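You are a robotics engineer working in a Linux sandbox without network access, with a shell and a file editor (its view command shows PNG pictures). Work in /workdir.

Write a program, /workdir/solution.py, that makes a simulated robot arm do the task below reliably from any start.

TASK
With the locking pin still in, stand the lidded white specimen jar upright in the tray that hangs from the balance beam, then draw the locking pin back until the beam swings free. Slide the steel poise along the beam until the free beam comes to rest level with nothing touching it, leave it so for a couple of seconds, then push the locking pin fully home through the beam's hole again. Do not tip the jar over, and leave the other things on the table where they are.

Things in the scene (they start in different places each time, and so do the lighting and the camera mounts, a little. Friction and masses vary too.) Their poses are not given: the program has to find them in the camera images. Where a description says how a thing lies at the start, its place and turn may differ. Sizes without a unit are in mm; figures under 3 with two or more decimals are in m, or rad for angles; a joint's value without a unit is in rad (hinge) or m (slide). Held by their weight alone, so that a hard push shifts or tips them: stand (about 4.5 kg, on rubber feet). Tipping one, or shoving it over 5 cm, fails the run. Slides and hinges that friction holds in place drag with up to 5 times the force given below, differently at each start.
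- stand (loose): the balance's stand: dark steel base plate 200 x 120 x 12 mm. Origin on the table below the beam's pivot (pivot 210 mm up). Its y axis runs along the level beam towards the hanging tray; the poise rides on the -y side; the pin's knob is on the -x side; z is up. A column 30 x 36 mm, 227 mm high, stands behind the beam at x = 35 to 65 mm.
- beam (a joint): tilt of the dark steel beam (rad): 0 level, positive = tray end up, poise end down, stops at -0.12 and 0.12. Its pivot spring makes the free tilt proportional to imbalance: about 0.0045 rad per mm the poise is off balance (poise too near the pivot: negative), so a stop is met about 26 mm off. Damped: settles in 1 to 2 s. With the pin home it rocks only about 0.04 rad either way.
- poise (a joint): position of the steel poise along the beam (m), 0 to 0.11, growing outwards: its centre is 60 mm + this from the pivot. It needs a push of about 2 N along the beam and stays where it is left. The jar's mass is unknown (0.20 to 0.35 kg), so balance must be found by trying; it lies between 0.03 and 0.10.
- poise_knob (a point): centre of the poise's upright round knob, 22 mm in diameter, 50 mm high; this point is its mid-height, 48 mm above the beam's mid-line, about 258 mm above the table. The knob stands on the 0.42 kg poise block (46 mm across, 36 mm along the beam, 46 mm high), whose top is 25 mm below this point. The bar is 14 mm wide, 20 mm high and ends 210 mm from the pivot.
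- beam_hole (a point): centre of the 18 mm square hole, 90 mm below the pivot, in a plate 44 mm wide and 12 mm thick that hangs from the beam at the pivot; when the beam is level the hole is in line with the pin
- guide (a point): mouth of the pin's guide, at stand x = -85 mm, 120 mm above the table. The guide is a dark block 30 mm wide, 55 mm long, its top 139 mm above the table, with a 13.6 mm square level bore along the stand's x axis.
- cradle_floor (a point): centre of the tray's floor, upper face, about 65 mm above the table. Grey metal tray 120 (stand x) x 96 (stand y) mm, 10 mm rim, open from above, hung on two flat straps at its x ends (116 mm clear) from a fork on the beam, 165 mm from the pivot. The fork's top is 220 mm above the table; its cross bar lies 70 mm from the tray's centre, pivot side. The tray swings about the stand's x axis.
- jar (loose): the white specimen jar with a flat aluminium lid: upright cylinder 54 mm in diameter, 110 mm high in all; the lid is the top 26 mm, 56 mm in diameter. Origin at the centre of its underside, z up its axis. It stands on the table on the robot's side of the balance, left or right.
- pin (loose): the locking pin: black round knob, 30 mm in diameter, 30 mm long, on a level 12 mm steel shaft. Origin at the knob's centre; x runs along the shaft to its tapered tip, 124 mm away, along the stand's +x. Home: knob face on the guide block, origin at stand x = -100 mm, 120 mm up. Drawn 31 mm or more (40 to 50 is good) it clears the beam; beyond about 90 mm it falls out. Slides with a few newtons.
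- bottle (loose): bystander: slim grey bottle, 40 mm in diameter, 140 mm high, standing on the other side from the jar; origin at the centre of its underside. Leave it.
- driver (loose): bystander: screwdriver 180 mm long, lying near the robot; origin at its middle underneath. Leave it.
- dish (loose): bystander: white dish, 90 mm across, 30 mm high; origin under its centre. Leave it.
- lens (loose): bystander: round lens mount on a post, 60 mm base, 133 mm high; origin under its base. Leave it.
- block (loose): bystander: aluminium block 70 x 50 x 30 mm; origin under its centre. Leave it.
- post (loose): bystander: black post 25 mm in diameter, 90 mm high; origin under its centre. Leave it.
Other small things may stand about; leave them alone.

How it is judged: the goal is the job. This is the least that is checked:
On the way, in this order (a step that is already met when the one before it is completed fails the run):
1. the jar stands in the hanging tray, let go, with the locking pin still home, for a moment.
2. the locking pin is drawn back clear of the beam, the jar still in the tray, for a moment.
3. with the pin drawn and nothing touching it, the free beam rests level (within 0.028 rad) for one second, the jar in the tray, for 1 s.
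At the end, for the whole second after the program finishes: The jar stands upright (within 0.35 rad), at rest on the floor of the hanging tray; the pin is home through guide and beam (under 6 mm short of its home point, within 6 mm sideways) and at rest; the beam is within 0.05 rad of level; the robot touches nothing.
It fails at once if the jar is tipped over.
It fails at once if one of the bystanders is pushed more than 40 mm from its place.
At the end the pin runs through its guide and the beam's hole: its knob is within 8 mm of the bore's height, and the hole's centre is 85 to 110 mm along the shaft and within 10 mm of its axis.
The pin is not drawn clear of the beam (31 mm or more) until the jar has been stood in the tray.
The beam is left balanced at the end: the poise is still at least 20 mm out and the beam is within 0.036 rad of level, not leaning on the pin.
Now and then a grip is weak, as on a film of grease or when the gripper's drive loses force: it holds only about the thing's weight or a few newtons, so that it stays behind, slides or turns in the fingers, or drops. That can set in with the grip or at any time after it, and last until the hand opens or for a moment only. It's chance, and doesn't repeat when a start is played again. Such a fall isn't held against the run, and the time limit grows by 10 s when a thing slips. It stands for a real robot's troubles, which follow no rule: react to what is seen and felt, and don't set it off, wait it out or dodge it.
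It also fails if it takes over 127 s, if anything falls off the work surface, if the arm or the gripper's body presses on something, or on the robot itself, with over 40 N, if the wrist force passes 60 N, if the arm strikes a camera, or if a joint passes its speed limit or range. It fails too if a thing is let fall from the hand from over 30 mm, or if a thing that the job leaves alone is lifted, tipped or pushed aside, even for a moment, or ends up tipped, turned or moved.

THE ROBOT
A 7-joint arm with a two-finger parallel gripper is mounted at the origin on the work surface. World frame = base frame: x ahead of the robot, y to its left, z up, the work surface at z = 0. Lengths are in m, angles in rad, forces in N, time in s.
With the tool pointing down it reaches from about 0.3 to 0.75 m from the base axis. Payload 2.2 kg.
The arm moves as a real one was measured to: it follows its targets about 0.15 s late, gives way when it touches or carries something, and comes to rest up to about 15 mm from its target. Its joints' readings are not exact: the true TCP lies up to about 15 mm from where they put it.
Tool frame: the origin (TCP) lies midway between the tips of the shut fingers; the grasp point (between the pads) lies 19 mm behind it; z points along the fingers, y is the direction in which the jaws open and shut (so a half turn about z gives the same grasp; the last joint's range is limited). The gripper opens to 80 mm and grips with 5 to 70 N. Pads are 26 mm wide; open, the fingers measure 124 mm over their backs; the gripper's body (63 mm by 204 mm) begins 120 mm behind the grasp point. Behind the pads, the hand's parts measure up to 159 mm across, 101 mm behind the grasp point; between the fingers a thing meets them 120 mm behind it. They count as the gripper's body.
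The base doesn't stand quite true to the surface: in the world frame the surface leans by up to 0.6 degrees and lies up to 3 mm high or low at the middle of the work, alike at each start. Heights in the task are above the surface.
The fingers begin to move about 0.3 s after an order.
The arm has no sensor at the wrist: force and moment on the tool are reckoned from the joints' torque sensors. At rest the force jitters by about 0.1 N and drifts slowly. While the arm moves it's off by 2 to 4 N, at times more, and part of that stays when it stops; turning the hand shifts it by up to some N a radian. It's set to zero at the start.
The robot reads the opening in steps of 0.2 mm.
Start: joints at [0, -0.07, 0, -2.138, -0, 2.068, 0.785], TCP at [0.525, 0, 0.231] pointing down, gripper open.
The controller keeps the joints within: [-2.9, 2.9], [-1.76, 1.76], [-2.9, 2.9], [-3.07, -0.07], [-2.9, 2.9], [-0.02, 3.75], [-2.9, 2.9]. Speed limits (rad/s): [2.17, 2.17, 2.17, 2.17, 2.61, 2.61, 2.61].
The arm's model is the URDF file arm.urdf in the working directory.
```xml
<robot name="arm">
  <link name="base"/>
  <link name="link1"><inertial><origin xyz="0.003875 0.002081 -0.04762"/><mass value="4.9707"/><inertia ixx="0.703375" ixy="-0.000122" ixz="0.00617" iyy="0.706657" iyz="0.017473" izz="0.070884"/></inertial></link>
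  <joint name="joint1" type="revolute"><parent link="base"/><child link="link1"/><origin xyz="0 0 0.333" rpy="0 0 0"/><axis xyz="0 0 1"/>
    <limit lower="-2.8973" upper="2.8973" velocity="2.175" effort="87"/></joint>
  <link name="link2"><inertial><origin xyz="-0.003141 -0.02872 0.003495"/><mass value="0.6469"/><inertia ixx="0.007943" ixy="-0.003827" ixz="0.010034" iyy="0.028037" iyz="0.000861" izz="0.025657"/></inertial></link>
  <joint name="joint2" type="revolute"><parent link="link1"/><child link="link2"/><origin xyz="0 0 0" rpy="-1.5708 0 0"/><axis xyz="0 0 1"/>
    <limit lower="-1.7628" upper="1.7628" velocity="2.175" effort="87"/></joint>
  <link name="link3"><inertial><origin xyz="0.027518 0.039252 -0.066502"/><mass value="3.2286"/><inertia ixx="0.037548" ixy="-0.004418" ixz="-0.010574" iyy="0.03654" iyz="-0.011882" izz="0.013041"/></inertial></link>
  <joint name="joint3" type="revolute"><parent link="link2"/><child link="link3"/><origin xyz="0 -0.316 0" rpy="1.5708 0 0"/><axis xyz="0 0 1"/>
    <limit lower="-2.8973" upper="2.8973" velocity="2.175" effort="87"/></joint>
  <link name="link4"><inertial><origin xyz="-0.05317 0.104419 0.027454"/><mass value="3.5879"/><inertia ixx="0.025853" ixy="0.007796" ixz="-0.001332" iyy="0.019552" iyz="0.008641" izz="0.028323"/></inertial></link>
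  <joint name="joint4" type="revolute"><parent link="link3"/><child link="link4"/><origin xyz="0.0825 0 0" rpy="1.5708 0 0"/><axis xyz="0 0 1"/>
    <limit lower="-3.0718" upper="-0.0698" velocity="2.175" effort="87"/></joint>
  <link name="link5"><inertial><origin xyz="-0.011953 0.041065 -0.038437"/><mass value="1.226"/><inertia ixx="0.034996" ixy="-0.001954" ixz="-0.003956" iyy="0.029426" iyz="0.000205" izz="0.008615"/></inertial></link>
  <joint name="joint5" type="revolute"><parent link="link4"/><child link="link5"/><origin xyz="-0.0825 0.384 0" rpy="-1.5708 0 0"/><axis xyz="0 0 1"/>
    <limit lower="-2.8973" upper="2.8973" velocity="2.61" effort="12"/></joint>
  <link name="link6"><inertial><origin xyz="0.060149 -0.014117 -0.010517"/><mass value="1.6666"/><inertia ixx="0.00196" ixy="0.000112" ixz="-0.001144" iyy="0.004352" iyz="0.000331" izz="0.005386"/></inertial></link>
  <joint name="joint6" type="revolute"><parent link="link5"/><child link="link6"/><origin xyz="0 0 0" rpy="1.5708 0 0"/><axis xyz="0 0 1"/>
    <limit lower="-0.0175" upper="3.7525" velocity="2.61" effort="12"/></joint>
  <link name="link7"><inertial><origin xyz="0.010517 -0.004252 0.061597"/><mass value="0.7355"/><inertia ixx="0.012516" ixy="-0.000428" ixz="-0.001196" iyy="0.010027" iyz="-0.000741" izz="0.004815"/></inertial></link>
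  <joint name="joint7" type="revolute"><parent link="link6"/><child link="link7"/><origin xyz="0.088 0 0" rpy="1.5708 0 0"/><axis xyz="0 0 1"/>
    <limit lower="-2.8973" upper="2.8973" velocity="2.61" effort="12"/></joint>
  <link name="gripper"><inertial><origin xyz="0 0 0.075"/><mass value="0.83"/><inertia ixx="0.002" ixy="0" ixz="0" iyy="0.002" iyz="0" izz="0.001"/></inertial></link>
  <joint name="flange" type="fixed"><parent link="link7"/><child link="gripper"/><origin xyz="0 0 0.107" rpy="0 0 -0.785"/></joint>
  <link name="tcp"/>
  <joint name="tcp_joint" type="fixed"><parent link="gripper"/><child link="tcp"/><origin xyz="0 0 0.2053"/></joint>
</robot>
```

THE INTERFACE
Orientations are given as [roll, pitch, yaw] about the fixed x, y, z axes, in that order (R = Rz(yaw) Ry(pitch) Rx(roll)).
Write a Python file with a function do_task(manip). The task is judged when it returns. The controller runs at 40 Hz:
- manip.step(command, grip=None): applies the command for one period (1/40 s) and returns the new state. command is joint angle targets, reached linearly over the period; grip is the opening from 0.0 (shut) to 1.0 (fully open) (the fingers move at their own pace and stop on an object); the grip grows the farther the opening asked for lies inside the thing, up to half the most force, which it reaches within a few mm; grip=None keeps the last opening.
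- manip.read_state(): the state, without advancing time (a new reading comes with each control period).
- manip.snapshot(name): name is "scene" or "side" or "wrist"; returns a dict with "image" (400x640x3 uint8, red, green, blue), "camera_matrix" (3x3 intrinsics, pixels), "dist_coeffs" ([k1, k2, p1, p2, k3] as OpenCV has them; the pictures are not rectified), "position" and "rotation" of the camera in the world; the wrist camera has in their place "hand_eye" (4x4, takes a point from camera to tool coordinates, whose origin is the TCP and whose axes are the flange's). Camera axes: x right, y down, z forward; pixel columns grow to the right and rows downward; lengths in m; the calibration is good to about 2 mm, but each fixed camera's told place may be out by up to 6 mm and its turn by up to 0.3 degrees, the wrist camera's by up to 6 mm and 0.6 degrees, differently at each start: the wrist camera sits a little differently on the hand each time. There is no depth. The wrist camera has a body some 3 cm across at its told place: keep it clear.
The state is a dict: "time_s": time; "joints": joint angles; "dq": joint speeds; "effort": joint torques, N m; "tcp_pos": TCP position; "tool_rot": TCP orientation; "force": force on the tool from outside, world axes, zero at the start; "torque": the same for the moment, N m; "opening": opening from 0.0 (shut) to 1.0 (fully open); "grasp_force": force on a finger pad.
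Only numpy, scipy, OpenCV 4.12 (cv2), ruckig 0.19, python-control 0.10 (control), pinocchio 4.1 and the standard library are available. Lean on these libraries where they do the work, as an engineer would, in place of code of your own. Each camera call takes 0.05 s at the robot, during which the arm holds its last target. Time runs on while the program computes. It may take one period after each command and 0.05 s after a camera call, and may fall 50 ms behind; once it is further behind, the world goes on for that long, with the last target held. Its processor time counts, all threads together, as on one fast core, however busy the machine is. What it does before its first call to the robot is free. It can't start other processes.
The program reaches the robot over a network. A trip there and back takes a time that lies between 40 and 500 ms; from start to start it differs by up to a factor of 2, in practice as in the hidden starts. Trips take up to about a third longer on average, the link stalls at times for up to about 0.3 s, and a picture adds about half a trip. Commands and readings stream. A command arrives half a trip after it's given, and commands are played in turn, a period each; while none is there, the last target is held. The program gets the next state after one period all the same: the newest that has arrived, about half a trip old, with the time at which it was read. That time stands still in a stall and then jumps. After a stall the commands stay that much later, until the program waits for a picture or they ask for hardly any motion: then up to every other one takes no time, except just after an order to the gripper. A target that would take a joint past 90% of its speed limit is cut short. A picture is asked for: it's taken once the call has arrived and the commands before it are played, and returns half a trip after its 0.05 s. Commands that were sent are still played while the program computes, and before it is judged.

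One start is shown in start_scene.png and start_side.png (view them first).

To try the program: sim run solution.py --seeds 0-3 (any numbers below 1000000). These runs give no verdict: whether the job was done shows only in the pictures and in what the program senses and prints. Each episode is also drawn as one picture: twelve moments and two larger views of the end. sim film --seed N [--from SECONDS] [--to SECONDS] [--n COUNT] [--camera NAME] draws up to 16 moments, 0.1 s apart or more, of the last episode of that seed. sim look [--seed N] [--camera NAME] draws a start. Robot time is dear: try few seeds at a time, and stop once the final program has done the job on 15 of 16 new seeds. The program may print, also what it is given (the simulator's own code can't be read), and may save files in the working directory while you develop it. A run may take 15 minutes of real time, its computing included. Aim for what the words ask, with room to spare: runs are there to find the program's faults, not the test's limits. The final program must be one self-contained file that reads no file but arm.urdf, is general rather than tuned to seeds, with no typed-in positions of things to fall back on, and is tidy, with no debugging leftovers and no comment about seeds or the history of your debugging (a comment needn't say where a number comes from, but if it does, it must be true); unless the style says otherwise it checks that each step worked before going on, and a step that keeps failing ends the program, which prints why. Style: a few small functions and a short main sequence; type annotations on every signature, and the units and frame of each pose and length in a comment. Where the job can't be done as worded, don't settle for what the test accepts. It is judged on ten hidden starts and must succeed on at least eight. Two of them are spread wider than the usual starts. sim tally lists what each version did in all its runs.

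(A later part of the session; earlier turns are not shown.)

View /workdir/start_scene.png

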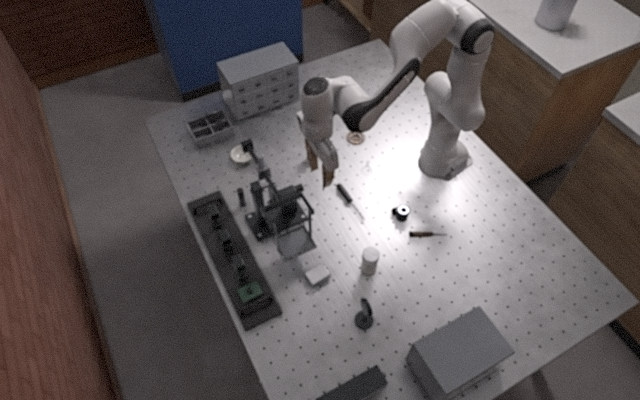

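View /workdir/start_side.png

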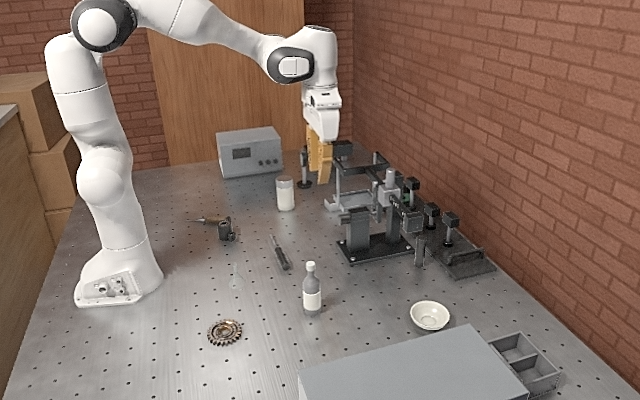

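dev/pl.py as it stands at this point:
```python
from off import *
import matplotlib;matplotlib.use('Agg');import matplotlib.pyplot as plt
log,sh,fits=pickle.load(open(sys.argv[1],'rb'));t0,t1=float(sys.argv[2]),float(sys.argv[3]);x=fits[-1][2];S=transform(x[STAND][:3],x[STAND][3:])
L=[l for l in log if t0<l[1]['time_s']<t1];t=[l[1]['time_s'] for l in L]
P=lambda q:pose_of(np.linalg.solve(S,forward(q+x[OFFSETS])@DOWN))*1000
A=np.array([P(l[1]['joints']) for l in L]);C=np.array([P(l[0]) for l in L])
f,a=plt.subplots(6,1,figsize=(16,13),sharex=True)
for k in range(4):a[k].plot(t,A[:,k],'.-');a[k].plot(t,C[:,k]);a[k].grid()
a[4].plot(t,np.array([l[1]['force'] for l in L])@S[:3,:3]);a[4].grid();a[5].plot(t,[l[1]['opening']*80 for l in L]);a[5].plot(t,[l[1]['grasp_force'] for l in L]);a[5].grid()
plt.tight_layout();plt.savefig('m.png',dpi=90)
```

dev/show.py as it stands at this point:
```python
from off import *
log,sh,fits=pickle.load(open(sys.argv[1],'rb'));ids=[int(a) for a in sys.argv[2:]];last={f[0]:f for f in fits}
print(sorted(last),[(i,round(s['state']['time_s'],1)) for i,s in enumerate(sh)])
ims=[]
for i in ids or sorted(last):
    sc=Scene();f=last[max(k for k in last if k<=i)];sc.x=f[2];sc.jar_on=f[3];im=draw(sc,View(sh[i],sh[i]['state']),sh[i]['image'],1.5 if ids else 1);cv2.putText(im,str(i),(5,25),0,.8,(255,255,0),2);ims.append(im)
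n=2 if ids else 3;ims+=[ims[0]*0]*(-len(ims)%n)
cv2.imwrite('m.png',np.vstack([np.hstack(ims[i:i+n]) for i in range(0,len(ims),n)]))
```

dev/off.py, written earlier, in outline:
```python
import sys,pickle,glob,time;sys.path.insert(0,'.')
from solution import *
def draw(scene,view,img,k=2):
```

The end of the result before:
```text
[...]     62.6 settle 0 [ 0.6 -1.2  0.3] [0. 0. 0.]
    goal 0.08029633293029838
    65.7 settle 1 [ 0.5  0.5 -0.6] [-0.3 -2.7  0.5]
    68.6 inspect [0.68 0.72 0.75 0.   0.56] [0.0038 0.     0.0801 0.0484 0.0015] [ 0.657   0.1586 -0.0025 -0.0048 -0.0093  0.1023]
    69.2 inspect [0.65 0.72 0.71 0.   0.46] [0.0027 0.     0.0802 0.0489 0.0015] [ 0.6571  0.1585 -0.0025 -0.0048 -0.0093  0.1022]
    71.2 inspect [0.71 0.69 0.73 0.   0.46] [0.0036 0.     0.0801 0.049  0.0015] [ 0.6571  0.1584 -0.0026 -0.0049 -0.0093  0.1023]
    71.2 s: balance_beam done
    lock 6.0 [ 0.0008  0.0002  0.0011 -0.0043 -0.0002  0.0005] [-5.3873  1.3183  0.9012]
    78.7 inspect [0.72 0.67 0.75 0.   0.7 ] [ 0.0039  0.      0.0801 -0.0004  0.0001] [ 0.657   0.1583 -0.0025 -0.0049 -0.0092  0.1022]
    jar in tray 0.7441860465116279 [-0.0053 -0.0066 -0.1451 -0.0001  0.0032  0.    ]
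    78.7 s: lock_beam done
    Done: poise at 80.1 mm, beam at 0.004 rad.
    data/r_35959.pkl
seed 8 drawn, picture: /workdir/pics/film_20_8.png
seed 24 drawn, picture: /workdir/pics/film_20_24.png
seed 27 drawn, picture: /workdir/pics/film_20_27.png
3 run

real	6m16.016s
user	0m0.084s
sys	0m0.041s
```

```bash
cd /workdir; python dev/pl.py data/r_35959.pkl 13 41; cp m.png m2.png; python dev/show.py data/r_35959.pkl 7 15 16 17 18 19
```

View /workdir/m2.png

View /workdir/m.png

```text
[0, 1, 2, 3, 4, 5, 8, 9, 10, 11, 12, 15, 16, 17, 18, 22, 23, 24, 29, 30, 35, 36, 37, 39] [(0, 2.1), (1, 4.0), (2, 4.5), (3, 6.4), (4, 8.4), (5, 11.2), (6, 14.3), (7, 15.4), (8, 16.5), (9, 19.8), (10, 21.4), (11, 23.4), (12, 26.2), (13, 29.2), (14, 30.3), (15, 31.4), (16, 35.9), (17, 37.1), (18, 40.9), (19, 43.4), (20, 44.6), (21, 46.2), (22, 49.4), (23, 49.9), (24, 50.5), (25, 52.8), (26, 54.0), (27, 56.0), (28, 56.9), (29, 59.8), (30, 60.4), (31, 62.6), (32, 63.8), (33, 64.8), (34, 65.7), (35, 68.6), (36, 69.2), (37, 71.2), (38, 75.6), (39, 78.7)]
```

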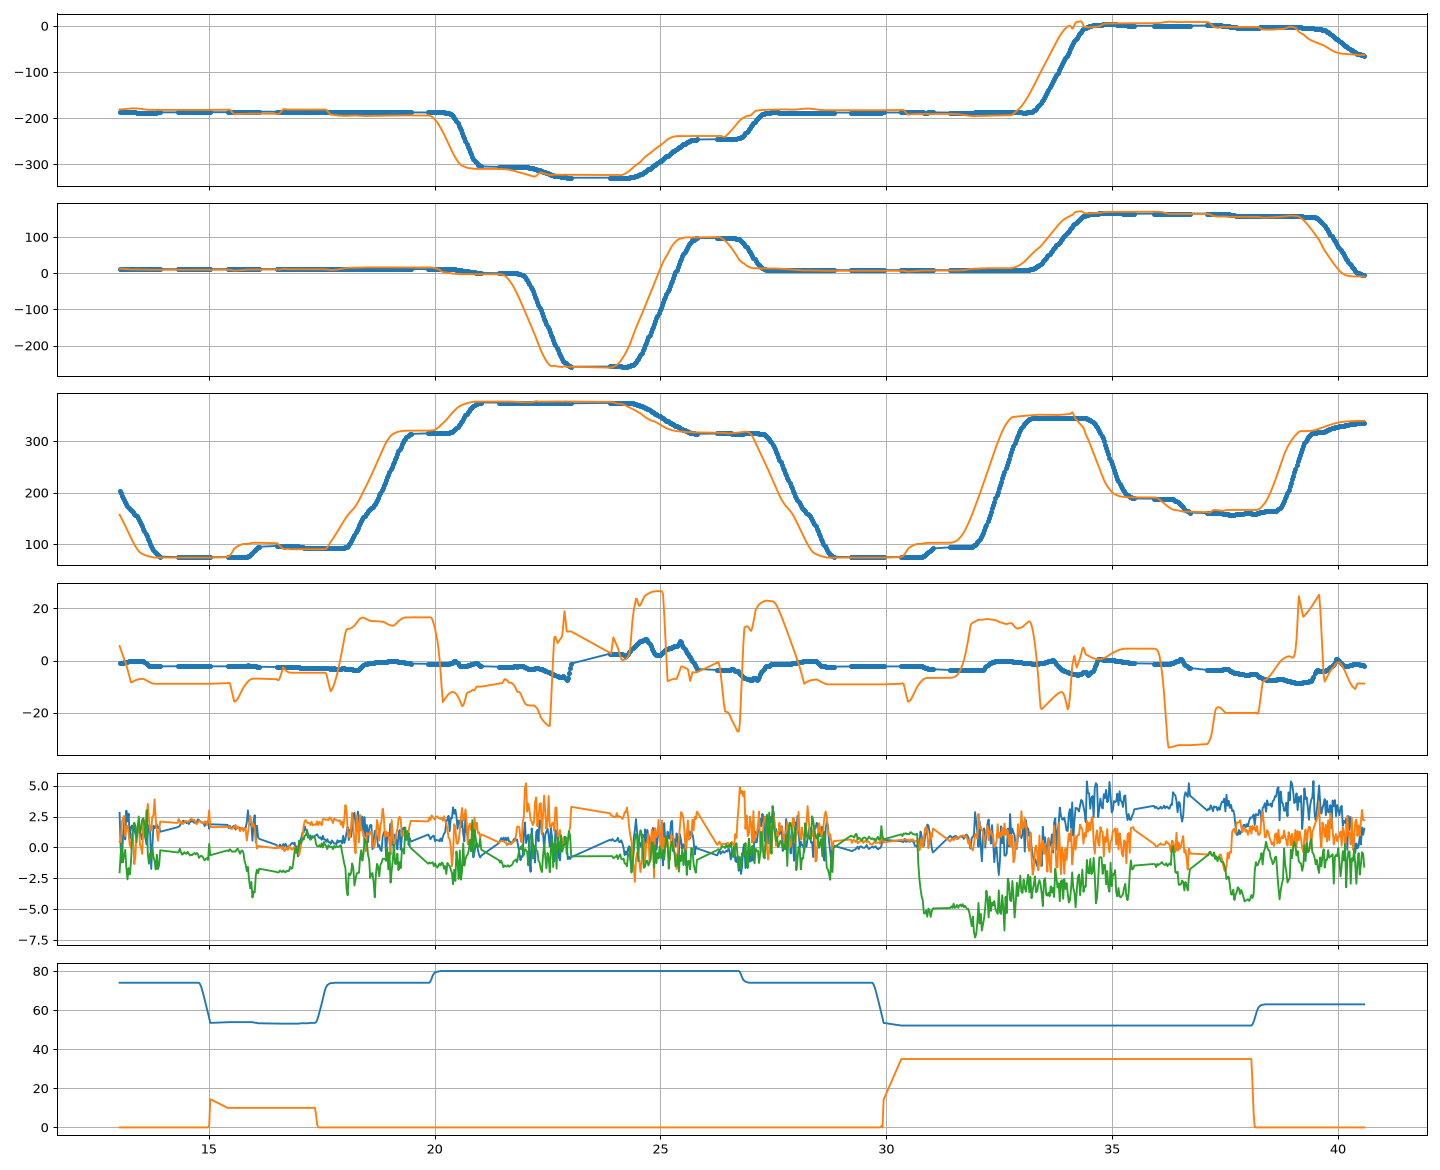

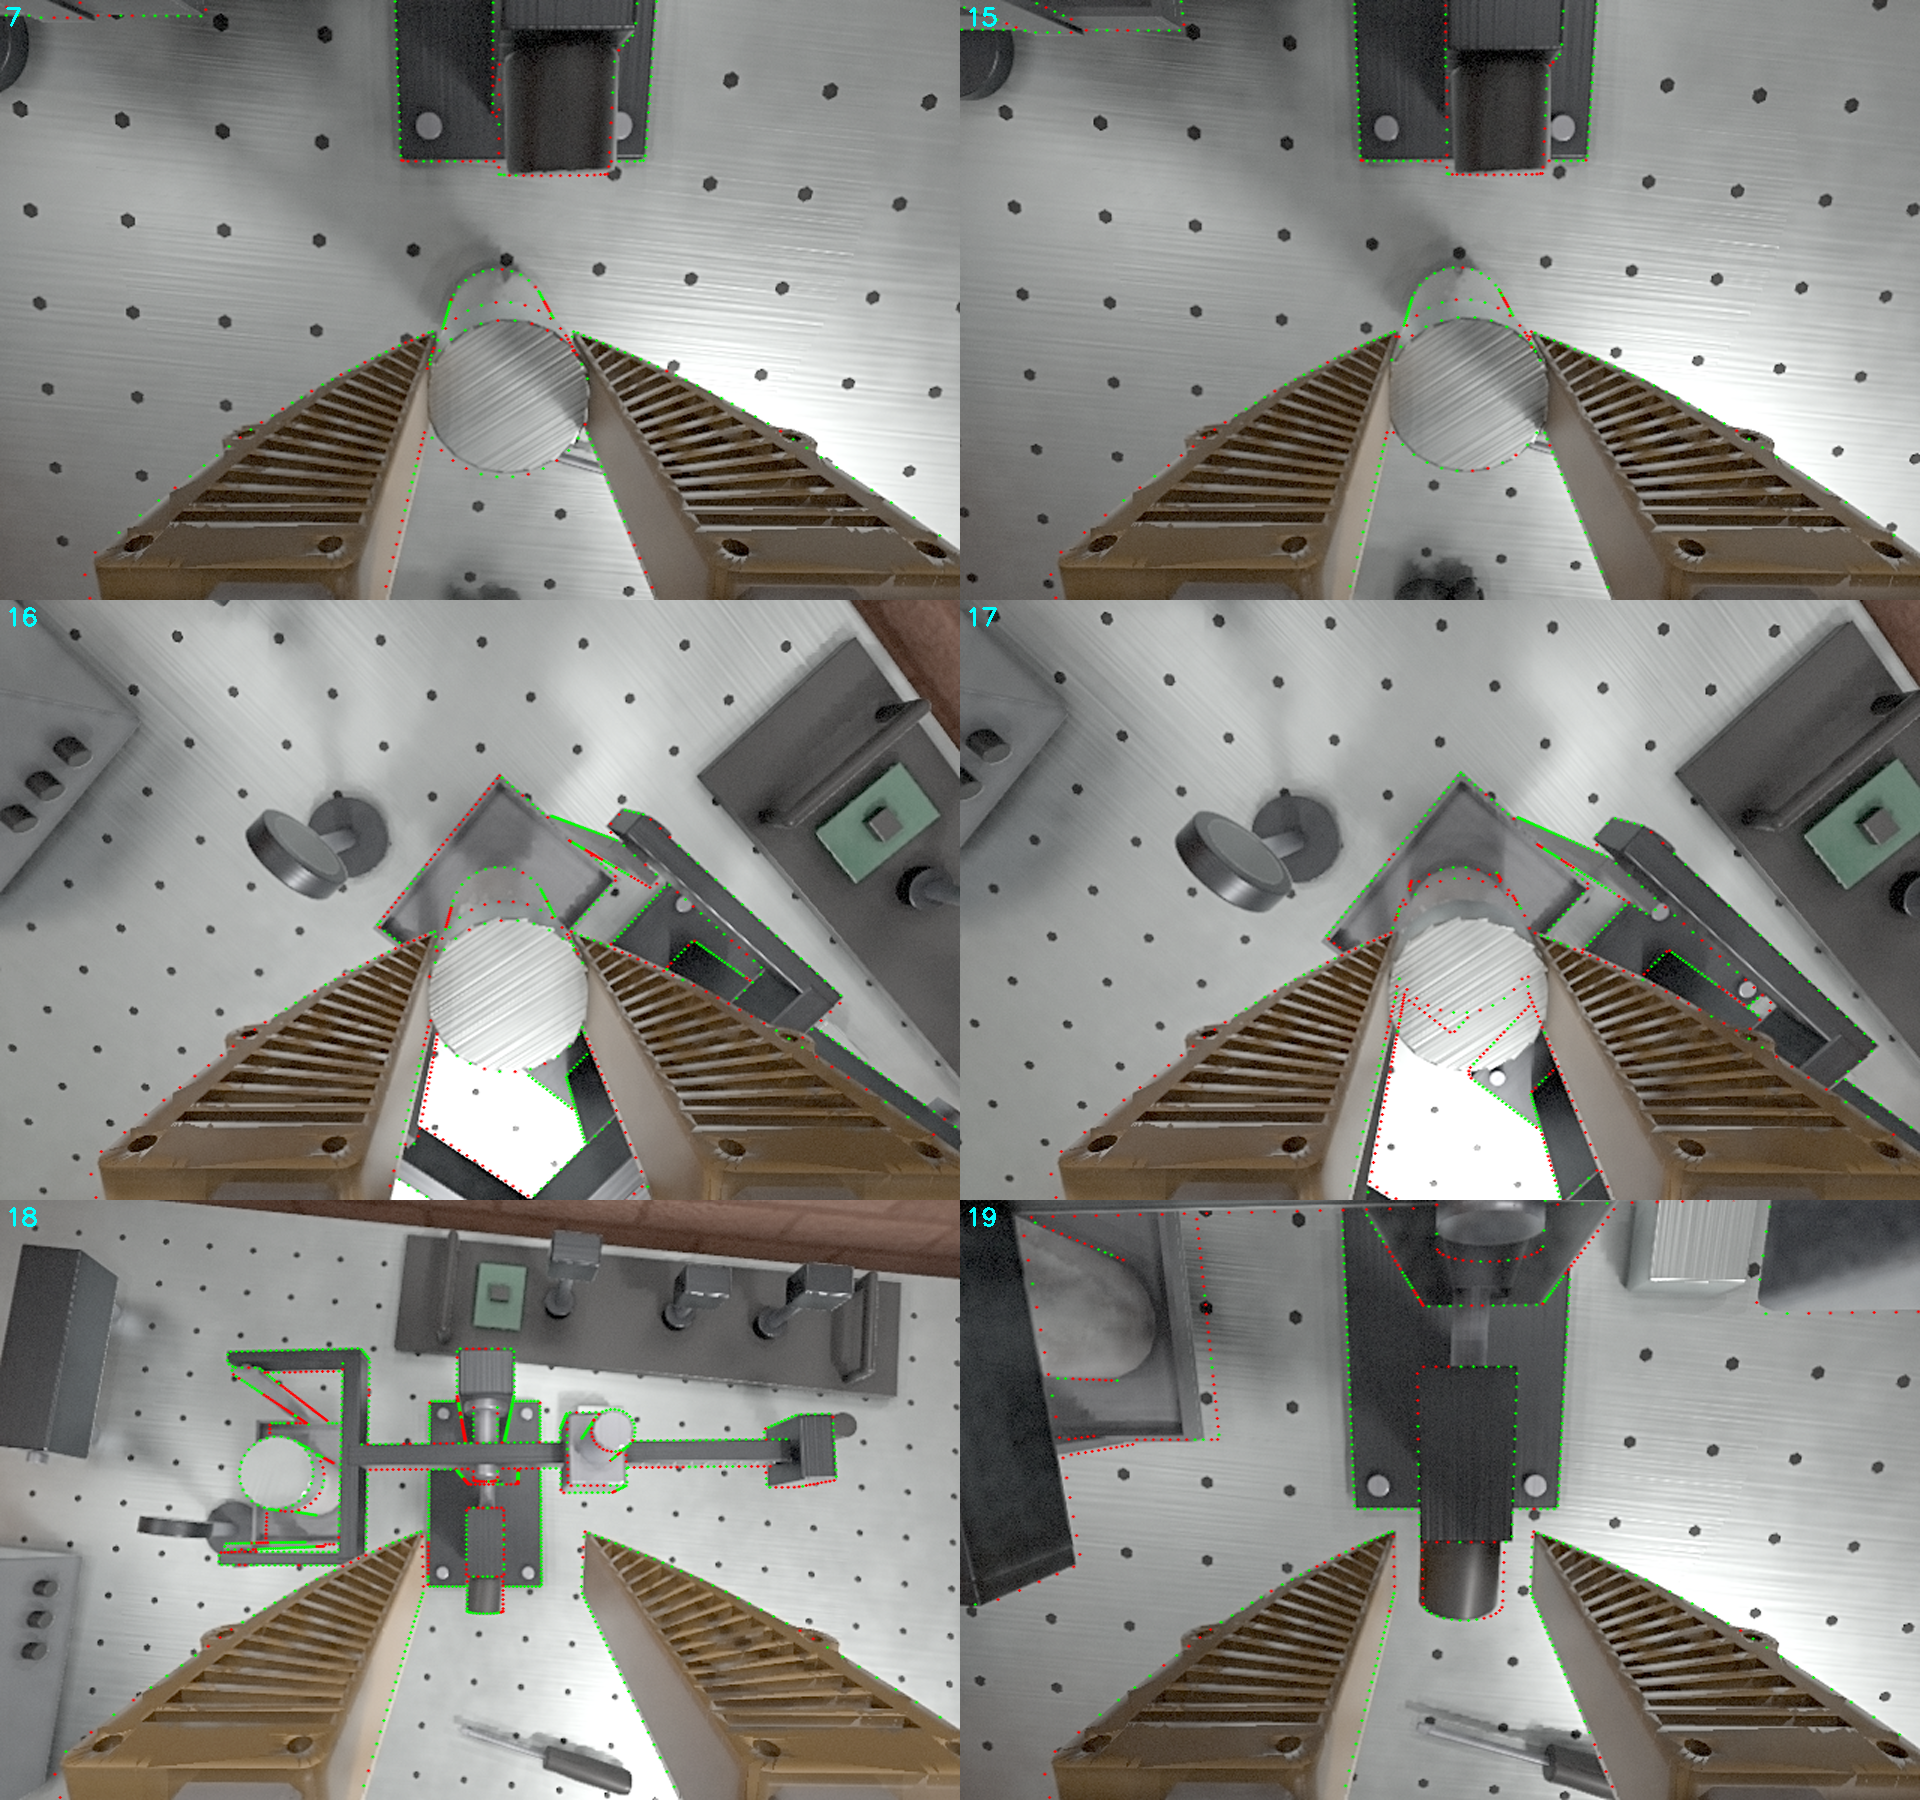

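```bash
cd /workdir; cat > dev/res.py <<'E'
from off import *
ims=[]
for f,i in(('data/r_58598.pkl',-3),('data/r_35959.pkl',-3),('data/r_12534.pkl',-3)):
    log,sh,fits=pickle.load(open(f,'rb'));last={f[0]:f for f in fits};k=sorted(last)[i];sc=Scene();sc.x=last[k][2];sc.jar_on=last[k][3]
    v=View(sh[k],sh[k]['state']);F=sc.frames(v);e=visible_edges(F,RIGID_PARTS);p,n=outline(v,e,F);d,s=match(v,e,p,n,2.5)
    K=4;im=cv2.resize((255*(sh[k]['image'][85:260,120:590,::-1]/255.)**.7).astype(np.uint8),None,fx=K,fy=K,interpolation=cv2.INTER_CUBIC)
    for u,nn,dd,ss in zip((p-[120,85]+.5)*K-.5,n,d,s):
        cv2.circle(im,tuple((u*16).astype(int).tolist()),16,(0,255,0) if ss else (255,0,0),-1,cv2.LINE_AA,4)
        if ss:cv2.line(im,tuple((u*16).astype(int).tolist()),tuple(((u+nn*dd*K*3)*16).astype(int).tolist()),(0,0,255),1,cv2.LINE_AA,4)
    ims.append(im)
cv2.imwrite('m.png',np.vstack(ims))
E
python dev/res.py
```

View /workdir/m.png

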